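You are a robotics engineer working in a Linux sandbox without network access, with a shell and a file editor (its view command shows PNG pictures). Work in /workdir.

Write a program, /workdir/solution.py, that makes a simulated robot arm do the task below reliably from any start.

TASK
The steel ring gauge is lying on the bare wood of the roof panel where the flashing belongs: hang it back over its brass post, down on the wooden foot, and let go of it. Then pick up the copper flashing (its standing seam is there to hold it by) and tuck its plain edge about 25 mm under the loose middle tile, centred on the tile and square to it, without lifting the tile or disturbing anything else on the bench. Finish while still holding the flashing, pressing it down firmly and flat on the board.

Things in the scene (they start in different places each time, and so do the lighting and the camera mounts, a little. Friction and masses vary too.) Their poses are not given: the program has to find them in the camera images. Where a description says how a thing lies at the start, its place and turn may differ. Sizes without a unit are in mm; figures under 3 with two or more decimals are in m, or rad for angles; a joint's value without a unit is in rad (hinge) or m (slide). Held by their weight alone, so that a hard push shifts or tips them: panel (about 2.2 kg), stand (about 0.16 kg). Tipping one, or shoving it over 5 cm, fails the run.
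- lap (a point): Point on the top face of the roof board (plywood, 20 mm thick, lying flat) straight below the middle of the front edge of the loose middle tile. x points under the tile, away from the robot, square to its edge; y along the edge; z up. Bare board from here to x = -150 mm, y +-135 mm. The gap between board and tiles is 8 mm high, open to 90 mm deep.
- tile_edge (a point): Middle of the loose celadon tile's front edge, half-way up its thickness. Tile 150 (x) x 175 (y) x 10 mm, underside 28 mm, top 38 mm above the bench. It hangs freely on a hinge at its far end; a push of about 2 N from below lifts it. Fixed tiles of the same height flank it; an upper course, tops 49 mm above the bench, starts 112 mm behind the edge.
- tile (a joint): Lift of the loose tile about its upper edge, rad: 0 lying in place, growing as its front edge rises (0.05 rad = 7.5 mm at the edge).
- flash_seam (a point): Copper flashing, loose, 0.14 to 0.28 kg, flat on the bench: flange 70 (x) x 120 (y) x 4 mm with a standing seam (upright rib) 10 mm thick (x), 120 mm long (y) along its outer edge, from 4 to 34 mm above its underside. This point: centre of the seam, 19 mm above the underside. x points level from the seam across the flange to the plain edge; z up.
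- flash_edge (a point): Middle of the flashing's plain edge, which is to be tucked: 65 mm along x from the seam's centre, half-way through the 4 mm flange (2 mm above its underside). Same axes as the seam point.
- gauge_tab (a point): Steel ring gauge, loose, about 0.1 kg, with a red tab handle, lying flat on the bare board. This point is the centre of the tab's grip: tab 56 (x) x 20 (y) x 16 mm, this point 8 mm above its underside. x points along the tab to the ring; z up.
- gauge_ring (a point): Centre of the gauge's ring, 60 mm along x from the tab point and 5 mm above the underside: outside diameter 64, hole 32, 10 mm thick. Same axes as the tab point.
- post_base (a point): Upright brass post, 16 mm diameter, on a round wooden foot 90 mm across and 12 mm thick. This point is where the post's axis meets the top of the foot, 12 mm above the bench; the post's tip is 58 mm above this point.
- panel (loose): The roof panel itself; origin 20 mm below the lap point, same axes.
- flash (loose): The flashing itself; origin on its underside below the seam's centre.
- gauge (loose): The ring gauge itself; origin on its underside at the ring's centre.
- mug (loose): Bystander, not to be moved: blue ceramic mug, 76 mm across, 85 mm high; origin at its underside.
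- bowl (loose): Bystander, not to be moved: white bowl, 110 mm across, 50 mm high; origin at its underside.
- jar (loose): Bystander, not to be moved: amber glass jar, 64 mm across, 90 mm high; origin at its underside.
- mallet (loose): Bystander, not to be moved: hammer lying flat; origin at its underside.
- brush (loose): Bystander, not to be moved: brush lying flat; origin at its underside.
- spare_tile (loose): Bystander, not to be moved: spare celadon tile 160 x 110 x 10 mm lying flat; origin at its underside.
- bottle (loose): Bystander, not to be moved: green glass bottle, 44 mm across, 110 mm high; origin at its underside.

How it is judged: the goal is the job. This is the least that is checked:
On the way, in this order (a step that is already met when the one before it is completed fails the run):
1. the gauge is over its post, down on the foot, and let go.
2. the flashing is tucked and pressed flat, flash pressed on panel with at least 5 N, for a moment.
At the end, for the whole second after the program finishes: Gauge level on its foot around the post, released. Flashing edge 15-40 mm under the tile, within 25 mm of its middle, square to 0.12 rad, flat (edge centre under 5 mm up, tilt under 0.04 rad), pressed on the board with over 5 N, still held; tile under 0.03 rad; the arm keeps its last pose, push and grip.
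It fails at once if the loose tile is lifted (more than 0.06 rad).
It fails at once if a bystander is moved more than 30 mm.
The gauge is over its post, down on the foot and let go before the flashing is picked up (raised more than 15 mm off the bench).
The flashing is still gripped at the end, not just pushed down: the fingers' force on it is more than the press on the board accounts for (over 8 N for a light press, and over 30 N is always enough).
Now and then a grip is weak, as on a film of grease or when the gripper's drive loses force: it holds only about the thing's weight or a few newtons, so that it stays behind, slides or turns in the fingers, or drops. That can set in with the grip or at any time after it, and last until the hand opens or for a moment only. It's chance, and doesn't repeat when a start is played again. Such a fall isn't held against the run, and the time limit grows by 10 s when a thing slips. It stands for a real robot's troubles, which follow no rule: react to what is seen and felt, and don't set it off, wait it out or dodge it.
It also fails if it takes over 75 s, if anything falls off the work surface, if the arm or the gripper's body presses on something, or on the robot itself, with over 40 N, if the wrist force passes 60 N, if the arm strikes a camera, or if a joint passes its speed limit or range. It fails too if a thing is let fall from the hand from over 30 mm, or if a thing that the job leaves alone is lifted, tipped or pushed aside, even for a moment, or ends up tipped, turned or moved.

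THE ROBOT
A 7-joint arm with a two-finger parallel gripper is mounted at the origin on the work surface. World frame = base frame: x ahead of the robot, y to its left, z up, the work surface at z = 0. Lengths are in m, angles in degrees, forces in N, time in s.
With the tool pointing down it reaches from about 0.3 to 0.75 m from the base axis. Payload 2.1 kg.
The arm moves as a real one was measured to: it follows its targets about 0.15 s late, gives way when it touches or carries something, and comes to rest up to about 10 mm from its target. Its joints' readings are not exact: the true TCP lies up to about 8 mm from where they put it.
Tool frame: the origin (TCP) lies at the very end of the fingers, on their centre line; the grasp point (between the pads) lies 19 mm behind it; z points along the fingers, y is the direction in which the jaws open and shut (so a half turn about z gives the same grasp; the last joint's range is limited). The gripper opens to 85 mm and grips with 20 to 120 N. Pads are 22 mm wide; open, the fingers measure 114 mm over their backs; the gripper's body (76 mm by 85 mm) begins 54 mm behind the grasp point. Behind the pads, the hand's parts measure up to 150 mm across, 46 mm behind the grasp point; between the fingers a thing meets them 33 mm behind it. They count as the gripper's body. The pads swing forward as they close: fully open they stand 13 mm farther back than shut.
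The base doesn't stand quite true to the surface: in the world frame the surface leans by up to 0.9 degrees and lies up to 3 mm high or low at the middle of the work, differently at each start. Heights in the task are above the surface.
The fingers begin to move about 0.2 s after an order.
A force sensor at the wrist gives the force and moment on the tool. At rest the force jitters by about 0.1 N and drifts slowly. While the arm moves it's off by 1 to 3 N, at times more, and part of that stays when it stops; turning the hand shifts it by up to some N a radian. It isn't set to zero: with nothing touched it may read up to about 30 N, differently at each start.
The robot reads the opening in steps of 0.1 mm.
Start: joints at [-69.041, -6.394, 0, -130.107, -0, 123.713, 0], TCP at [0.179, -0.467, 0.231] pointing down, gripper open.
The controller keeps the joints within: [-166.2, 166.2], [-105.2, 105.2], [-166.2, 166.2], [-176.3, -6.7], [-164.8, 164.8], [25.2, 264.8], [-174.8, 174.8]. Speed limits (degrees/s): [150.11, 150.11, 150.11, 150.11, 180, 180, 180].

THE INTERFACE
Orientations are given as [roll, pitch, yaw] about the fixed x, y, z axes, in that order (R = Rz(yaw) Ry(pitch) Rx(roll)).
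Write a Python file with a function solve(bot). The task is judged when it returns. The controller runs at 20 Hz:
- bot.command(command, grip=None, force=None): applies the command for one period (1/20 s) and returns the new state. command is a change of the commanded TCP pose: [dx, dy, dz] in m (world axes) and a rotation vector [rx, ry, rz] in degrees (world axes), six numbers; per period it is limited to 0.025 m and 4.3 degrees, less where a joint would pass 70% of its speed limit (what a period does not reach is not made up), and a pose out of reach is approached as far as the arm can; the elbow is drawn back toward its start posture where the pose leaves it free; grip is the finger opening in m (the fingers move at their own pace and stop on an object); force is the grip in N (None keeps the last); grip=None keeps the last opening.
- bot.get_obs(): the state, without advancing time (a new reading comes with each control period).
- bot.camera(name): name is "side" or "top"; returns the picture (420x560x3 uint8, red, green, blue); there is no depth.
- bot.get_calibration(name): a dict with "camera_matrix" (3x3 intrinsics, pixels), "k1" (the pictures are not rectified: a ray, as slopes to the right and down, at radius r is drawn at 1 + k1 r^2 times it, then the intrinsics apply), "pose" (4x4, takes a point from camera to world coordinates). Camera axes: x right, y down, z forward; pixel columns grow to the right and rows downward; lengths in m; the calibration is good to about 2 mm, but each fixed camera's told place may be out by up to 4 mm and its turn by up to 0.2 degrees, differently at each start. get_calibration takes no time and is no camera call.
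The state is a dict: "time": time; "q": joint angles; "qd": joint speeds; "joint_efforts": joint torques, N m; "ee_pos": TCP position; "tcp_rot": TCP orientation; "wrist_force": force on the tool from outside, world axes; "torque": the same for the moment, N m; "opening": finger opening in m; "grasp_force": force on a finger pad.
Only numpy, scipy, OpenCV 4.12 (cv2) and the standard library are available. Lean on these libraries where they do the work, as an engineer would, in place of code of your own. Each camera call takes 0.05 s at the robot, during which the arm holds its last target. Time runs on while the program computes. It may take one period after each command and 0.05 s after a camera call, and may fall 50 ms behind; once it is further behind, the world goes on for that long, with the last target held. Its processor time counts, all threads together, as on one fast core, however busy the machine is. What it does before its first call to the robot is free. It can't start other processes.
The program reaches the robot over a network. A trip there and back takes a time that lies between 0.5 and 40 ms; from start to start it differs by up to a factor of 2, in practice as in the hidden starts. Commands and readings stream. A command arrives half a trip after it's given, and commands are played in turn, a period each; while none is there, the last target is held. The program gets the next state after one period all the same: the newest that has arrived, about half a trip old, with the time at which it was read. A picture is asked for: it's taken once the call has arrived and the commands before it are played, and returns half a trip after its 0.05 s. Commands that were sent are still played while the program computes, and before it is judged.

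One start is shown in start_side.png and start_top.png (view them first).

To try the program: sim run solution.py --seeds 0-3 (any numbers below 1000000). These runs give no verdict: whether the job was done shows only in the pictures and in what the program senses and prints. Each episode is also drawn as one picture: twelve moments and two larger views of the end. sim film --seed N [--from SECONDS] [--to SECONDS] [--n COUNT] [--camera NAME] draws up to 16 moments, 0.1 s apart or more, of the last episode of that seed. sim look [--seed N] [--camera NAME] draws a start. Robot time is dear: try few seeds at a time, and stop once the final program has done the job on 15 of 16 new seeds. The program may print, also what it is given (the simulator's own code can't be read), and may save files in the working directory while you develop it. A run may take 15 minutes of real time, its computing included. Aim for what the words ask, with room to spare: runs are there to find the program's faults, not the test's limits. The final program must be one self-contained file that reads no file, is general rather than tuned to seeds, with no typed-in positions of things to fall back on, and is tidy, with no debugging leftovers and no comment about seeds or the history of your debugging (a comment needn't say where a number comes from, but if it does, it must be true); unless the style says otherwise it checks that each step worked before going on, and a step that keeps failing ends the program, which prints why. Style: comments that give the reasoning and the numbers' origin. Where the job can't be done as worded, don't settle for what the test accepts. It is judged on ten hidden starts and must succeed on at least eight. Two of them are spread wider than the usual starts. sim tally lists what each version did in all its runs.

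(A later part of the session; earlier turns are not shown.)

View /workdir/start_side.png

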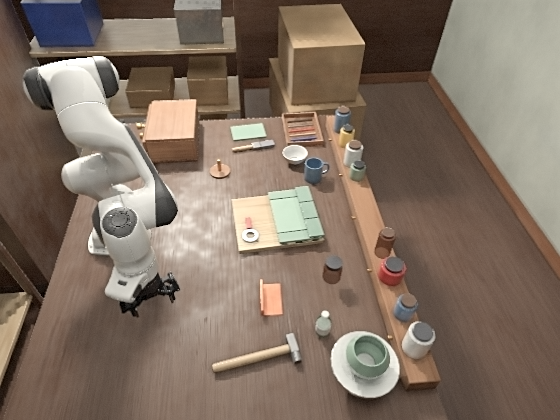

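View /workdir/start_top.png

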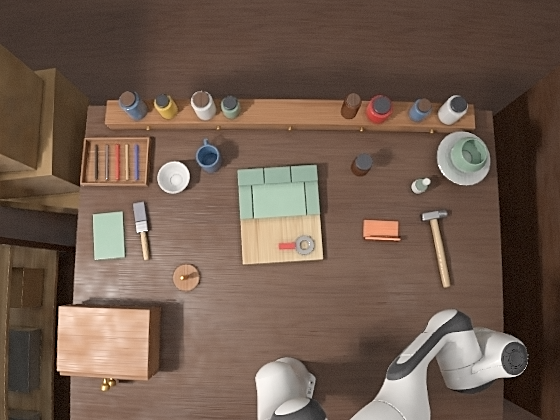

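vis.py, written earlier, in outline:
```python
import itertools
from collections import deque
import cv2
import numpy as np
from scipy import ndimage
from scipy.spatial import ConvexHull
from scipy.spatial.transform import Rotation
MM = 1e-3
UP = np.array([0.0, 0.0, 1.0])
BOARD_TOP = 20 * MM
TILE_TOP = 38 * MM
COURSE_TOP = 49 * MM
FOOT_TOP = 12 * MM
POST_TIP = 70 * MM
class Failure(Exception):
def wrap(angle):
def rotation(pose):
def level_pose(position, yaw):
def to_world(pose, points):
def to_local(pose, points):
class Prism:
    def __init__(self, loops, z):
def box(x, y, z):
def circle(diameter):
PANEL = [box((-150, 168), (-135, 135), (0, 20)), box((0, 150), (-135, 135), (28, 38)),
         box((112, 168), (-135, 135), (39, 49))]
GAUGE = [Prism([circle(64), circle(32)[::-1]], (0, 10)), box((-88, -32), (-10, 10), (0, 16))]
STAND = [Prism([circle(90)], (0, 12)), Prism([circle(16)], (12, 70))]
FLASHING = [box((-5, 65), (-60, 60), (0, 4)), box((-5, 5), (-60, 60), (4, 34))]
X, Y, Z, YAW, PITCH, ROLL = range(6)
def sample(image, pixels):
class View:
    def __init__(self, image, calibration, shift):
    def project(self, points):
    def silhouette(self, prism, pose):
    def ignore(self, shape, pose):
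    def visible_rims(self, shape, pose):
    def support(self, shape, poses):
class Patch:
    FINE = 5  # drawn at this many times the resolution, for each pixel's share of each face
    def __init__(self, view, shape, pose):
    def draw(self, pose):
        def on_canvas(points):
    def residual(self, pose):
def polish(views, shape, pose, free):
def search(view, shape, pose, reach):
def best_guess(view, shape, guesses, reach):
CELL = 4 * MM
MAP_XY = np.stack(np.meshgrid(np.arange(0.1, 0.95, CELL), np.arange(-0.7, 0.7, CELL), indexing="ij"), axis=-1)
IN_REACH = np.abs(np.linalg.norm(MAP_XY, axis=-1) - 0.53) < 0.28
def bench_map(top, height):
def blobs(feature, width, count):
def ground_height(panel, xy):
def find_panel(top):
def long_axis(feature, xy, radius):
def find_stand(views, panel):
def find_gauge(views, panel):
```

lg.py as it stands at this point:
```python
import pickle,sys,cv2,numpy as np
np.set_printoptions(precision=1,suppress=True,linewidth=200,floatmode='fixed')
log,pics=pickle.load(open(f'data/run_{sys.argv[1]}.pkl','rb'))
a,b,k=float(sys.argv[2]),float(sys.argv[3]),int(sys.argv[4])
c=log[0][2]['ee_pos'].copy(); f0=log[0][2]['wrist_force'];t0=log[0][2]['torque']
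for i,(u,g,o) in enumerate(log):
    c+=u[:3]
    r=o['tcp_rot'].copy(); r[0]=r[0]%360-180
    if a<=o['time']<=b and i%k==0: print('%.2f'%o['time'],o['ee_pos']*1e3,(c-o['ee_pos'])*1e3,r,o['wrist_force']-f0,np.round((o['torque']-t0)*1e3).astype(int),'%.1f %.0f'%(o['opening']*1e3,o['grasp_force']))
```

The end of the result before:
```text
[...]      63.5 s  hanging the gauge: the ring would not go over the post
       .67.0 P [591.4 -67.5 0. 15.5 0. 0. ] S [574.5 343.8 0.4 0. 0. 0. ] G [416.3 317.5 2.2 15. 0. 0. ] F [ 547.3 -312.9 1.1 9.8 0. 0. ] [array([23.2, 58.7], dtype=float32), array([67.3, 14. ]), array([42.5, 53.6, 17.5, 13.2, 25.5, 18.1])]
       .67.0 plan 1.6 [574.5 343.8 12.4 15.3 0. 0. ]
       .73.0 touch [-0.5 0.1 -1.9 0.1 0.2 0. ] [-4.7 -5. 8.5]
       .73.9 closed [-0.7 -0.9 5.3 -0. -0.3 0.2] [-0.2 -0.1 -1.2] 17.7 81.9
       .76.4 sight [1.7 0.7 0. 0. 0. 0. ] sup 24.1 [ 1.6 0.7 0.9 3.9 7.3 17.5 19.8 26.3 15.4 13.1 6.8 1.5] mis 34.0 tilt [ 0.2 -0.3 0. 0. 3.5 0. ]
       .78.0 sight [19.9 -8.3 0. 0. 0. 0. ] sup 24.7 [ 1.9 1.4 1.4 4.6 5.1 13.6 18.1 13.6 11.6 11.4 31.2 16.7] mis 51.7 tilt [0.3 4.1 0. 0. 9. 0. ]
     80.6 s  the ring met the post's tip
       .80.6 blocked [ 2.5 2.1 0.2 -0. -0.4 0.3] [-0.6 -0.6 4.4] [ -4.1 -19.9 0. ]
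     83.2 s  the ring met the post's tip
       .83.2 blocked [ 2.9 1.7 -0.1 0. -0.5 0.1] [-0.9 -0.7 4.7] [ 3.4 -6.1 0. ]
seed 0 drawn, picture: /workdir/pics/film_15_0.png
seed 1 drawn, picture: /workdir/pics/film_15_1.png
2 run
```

```bash
cd /workdir; cat > sp.py <<'E'
# side pictures of a run, around the hand
import pickle,sys
from vis import *
ims=[]
for tag in sys.argv[1:]:
  log,pics=pickle.load(open(f'data/run_{tag}.pkl','rb'))
  for n,im,cal,o in pics:
    if n=='side' and o['ee_pos'][2]<.21:
        v=View(im,cal,np.zeros(3)); c=v.project(o['ee_pos'])
        x=cv2.resize(cv2.getRectSubPix(im,(84,84),tuple(map(float,c))),None,fx=4,fy=4,interpolation=cv2.INTER_CUBIC)[...,::-1].copy()
        cv2.putText(x,'%.1f'%o['time'],(5,20),0,.6,(0,255,0),2); ims.append(x)
while len(ims)%4: ims.append(ims[0]*0)
cv2.imwrite('pics/a.png',np.vstack([np.hstack(ims[i:i+4]) for i in range(0,len(ims),4)]))
E
python3 sp.py 34469068; python3 lg.py 34469068 28.5 35 3; sim film --seed 1 --from 6 --to 12 --n 12 --camera side
```

View /workdir/pics/a.png

View /workdir/pics/film_15_0.png

```text
28.58 [530.3 101.5  47.6] [-5.4  1.4  9.3] [ 1.5 -0.0 73.1] [-1.8 -3.8 -2.6] [-267 -130 -115] 8.6 81
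28.73 [528.0 101.5  49.2] [-3.3  1.6  7.0] [ 1.5 -0.0 73.1] [-2.2 -3.5 -2.3] [-241 -119 -122] 8.6 81
28.88 [526.7 102.1  49.8] [-1.6  0.6  2.3] [ 1.5  0.0 73.1] [-2.3 -3.6 -2.0] [-221 -136 -122] 8.6 81
29.03 [524.7 101.0  48.3] [ 1.5  1.8 -1.3] [ 1.7  0.2 73.1] [-2.0 -3.3 -2.1] [-225 -131 -121] 8.6 81
29.18 [522.4  99.7  46.5] [ 6.4  4.3 -4.9] [ 1.9  0.3 73.1] [-2.2 -3.9 -2.2] [-247 -105 -114] 8.6 81
29.33 [522.9 100.5  43.4] [ 8.4  4.3 -7.6] [ 1.7  0.2 73.1] [-1.9 -3.5 -1.3] [-237 -136 -123] 8.6 81
29.48 [523.7 101.5  37.1] [ 9.1  3.0 -5.2] [ 1.5  0.0 73.1] [-2.0 -3.2 -2.3] [-222 -120 -121] 8.6 81
29.63 [526.2 101.6  35.9] [ 5.8  2.9 -1.9] [ 1.2 -0.2 73.1] [-3.6 -3.3  2.2] [-132  -22  -95] 8.6 82
29.78 [526.5 101.6  35.9] [ 5.5  2.8 -4.1] [ 1.2 -0.2 73.1] [-3.0 -3.5  1.0] [-203  -53 -106] 8.6 81
29.93 [526.4 101.7  35.9] [ 5.6  2.8 -6.0] [ 1.2 -0.3 73.1] [-3.3 -3.4  2.3] [-244   -3 -115] 8.6 82
30.08 [526.4 101.7  35.8] [ 5.6  2.8 -7.3] [ 1.2 -0.3 73.1] [-3.6 -3.5  3.7] [-295   23 -125] 8.6 82
30.30 [526.3 101.7  35.7] [ 7.3  2.1 -7.0] [ 1.2 -0.3 73.1] [-3.8 -3.5  4.9] [-336   14 -129] 8.6 82
30.45 [526.9 101.4  35.7] [10.7  0.3 -6.1] [ 1.2 -0.3 73.2] [-3.9 -3.0  3.3] [-225   73 -110] 8.6 82
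30.60 [530.9  99.6  35.7] [11.1 -0.4 -5.9] [ 1.0 -0.4 73.3] [-3.3 -3.2  2.3] [-265    8 -118] 8.6 82
30.75 [537.0  96.9  35.4] [ 7.4  0.7 -5.7] [ 0.8 -0.5 73.4] [-3.9 -2.8  3.0] [-342   21 -140] 8.6 82
30.90 [541.1  95.3  35.2] [ 4.6  0.6 -5.2] [ 0.6 -0.5 73.5] [-3.5 -3.3  3.5] [-396   39 -163] 8.6 82
31.05 [543.1  94.5  35.1] [ 4.9 -0.9 -4.7] [ 0.5 -0.5 73.6] [-3.4 -2.8  2.7] [-326   34 -148] 8.6 82
31.20 [545.8  92.8  35.0] [ 5.2 -1.7 -4.6] [ 0.3 -0.5 73.8] [-3.2 -2.8  2.4] [-293   13 -147] 8.6 82
31.35 [549.4  90.5  34.8] [ 4.1 -1.3 -4.6] [ 0.2 -0.5 73.9] [-3.1 -3.0  2.5] [-301    3 -146] 8.6 82
31.50 [552.4  88.6  34.9] [ 3.5 -1.3 -4.6] [ 0.3 -0.4 74.0] [-3.6 -2.8  3.0] [-289   11 -133] 8.6 82
31.65 [554.7  87.2  35.0] [ 4.1 -2.0 -4.6] [ 0.4 -0.3 74.2] [-3.4 -2.8  2.8] [-196   30 -115] 8.6 82
31.80 [557.4  85.4  35.1] [ 4.7 -2.3 -4.6] [ 0.4 -0.2 74.4] [-3.3 -2.9  2.5] [-85  -5 -96] 8.6 82
31.95 [560.8  83.2  35.1] [ 4.5 -2.0 -4.7] [ 0.5 -0.1 74.5] [-3.6 -3.0  2.3] [-31 -61 -98] 8.6 82
32.10 [564.4  81.1  35.2] [ 3.7 -1.6 -4.8] [ 0.5 -0.0 74.7] [-3.4 -3.1  2.6] [ 20 -88 -86] 8.6 82
32.25 [567.5  79.2  35.2] [ 2.2 -0.7 -4.7] [ 0.4  0.0 74.9] [-3.1 -3.1  2.4] [ 43 -90 -54] 8.6 82
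32.40 [569.6  78.2  35.1] [-0.5  0.6 -4.7] [ 0.5 -0.0 75.0] [-3.4 -3.1  3.5] [-16 -67 -85] 8.6 82
32.62 [569.7  78.2  35.2] [-0.7  0.6 -5.6] [ 0.6 -0.2 75.0] [-2.7 -3.6  3.5] [-290 -246  -77] 8.6 82
32.77 [569.7  78.2  35.2] [-0.7  0.6 -8.5] [ 0.6 -0.2 75.0] [-3.0 -3.3  4.6] [-287 -189  -99] 8.6 82
32.92 [569.6  78.2  35.0] [ -0.5   0.6 -11.3] [ 0.6 -0.2 75.0] [-3.9 -3.3  7.2] [-283 -110  -96] 8.6 82
33.07 [569.4  78.2  34.8] [ -0.4   0.6 -14.1] [ 0.7 -0.2 75.0] [-4.7 -3.0  9.8] [-239  -32 -101] 8.6 83
33.22 [569.4  78.2  34.6] [ -0.4   0.6 -16.4] [ 0.7 -0.2 75.0] [-5.3 -2.7 12.3] [-208   60  -94] 8.6 83
33.37 [569.3  78.2  34.5] [ -0.3   0.6 -17.6] [ 0.7 -0.2 75.0] [-6.0 -2.7 14.0] [-173  113 -107] 8.6 83
33.52 [569.3  78.2  34.4] [ -0.3   0.6 -18.2] [ 0.7 -0.2 75.0] [-6.2 -2.5 14.7] [-169  149 -103] 8.6 83
33.67 [569.3  78.2  34.4] [ -0.3   0.7 -18.5] [ 0.7 -0.2 75.0] [-6.3 -2.6 15.3] [-153  151 -105] 8.6 83
33.82 [569.3  78.2  34.4] [ -0.2   0.6 -18.6] [ 0.7 -0.2 75.0] [-6.4 -2.5 15.4] [-154  179  -87] 8.6 83
33.97 [569.2  78.2  34.4] [ -0.2   0.7 -18.7] [ 0.7 -0.2 75.0] [-6.6 -2.5 15.5] [-155  172 -112] 8.6 83
34.12 [569.3  78.2  34.4] [ -0.2   0.6 -18.7] [ 0.7 -0.2 75.0] [-6.4 -2.5 15.6] [-160  183 -102] 8.6 83
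34.27 [569.2  78.2  34.3] [ -0.2   0.7 -18.7] [ 0.7 -0.2 75.0] [-6.4 -2.4 15.6] [-151  187 -111] 8.6 83
34.42 [569.3  78.2  34.4] [ -0.3   0.6 -18.8] [ 0.7 -0.2 75.0] [-6.5 -2.5 15.6] [-153  180 -106] 8.6 83
34.57 [569.3  78.2  34.4] [ -0.2   0.7 -18.8] [ 0.7 -0.2 75.0] [-6.5 -2.5 15.7] [-158  189 -100] 8.6 83
picture: /workdir/pics/part_0_1.png
```

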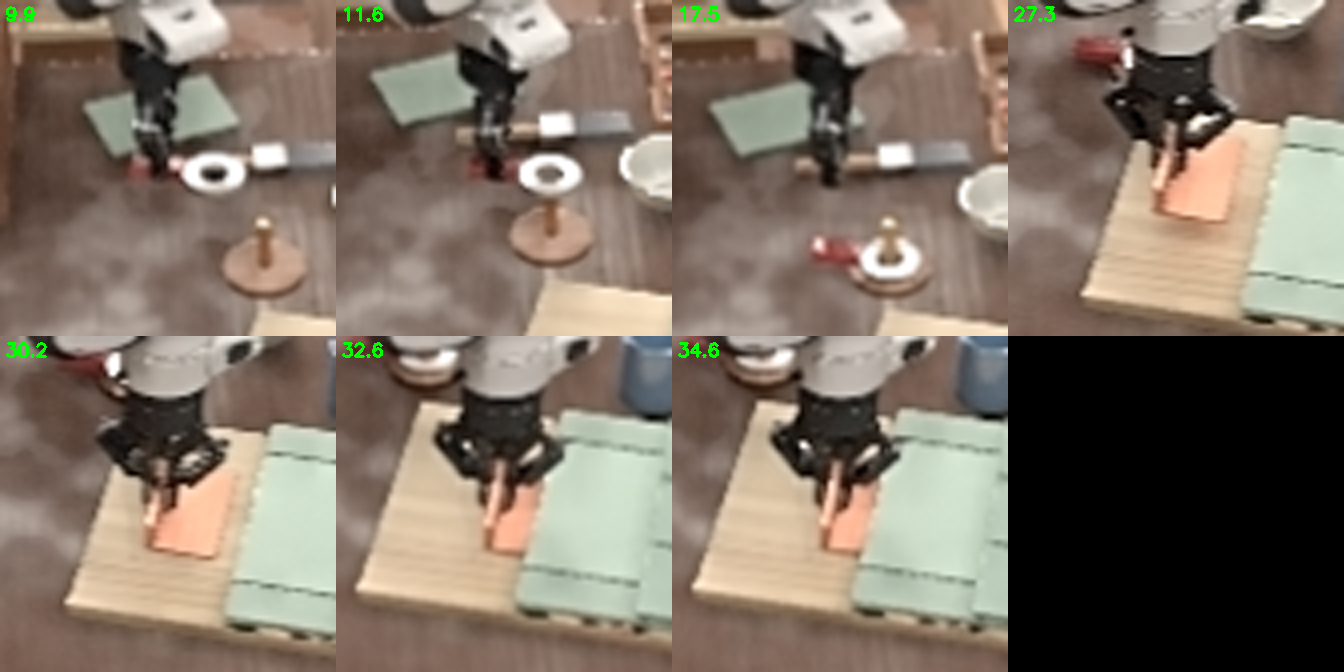

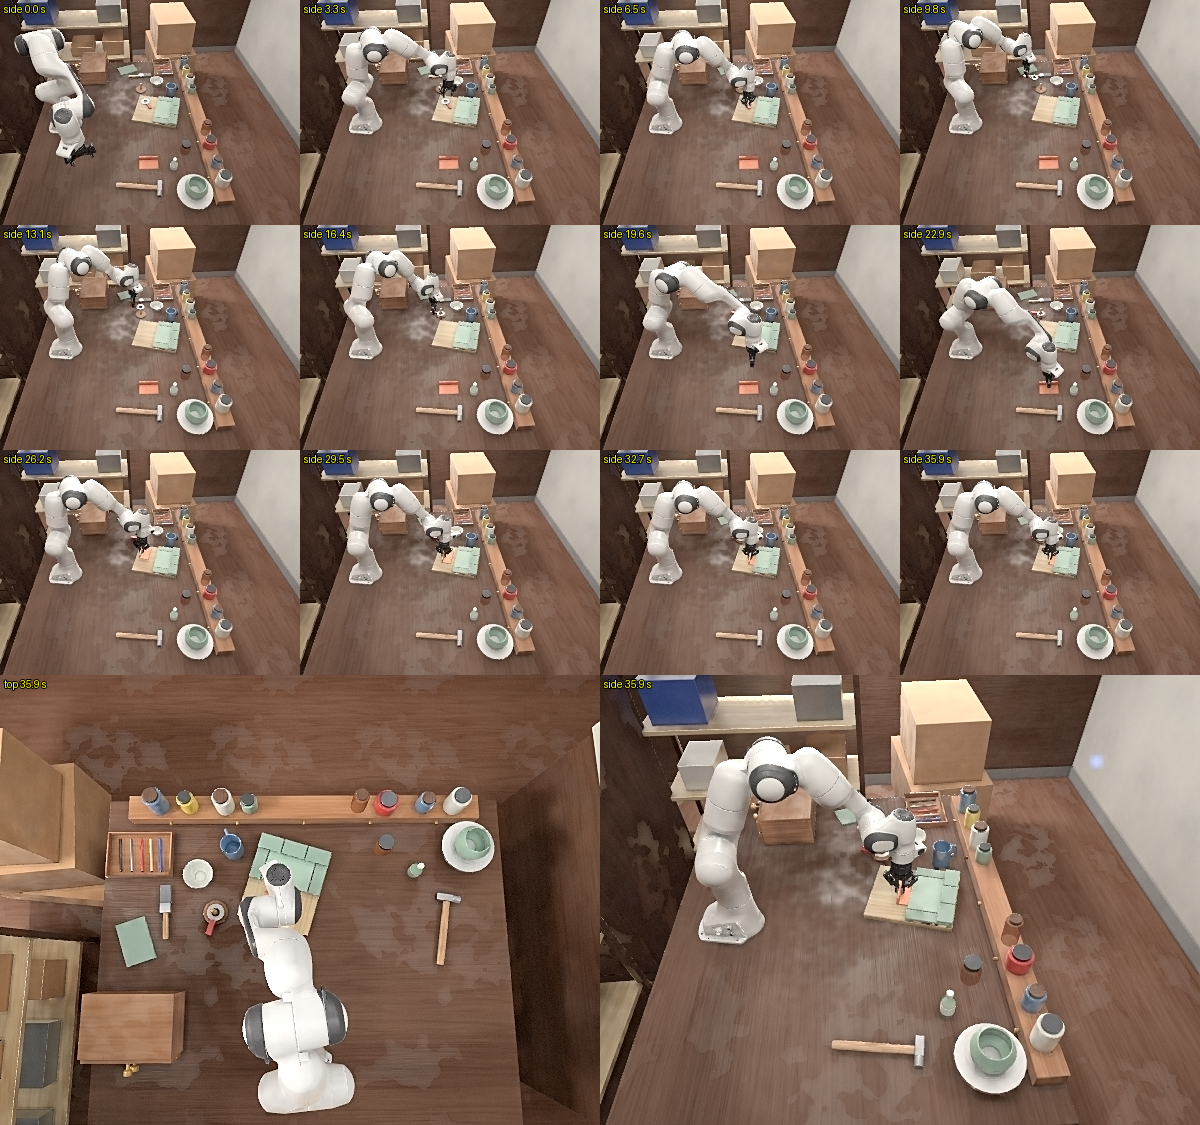

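View /workdir/pics/part_0_1.png

```bash
cd /workdir; sim film --seed 1 --from 9.4 --to 11.1 --n 2 --camera side; python3 -c "
import cv2,glob
for f in glob.glob('pics/part*'): print(f,cv2.imread(f).shape)"; ls data
```

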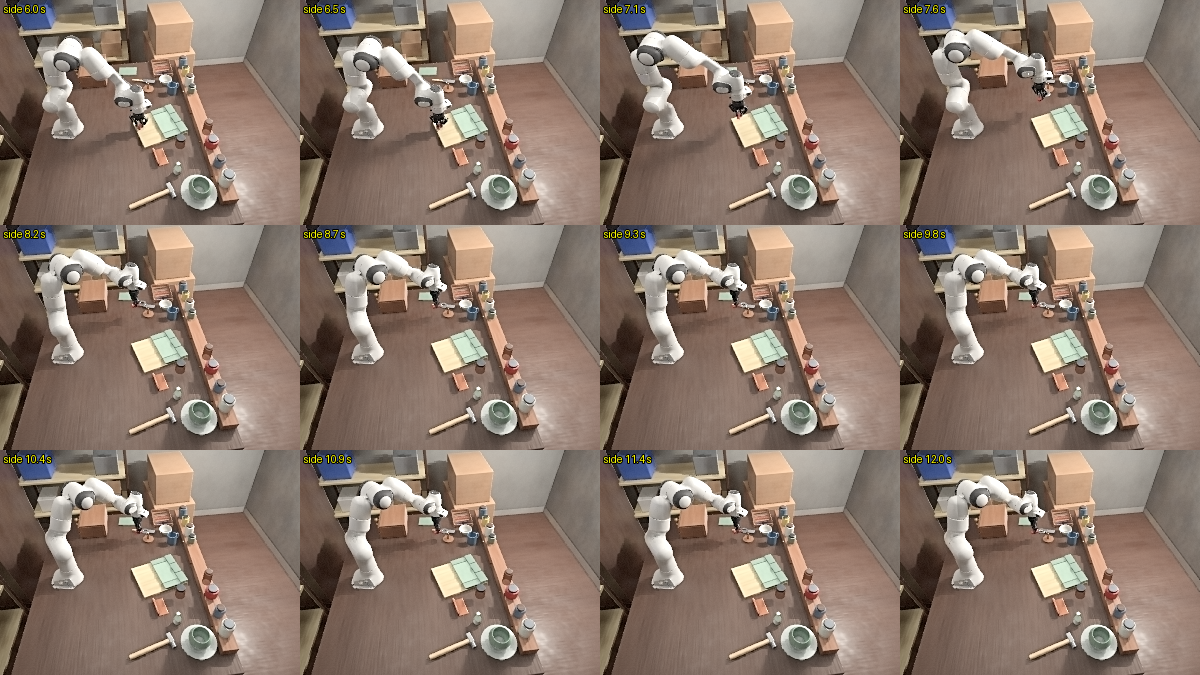

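```text
picture: /workdir/pics/part_1_1.png
pics/part_0_1.png (675, 1200, 3)
pics/part_1_1.png (450, 1200, 3)
run_33509828.pkl
run_34469068.pkl
s0.pkl
s1.pkl
s10.pkl
s11.pkl
s2.pkl
s3.pkl
s4.pkl
s5.pkl
s6.pkl
s7.pkl
s8.pkl
s9.pkl
```

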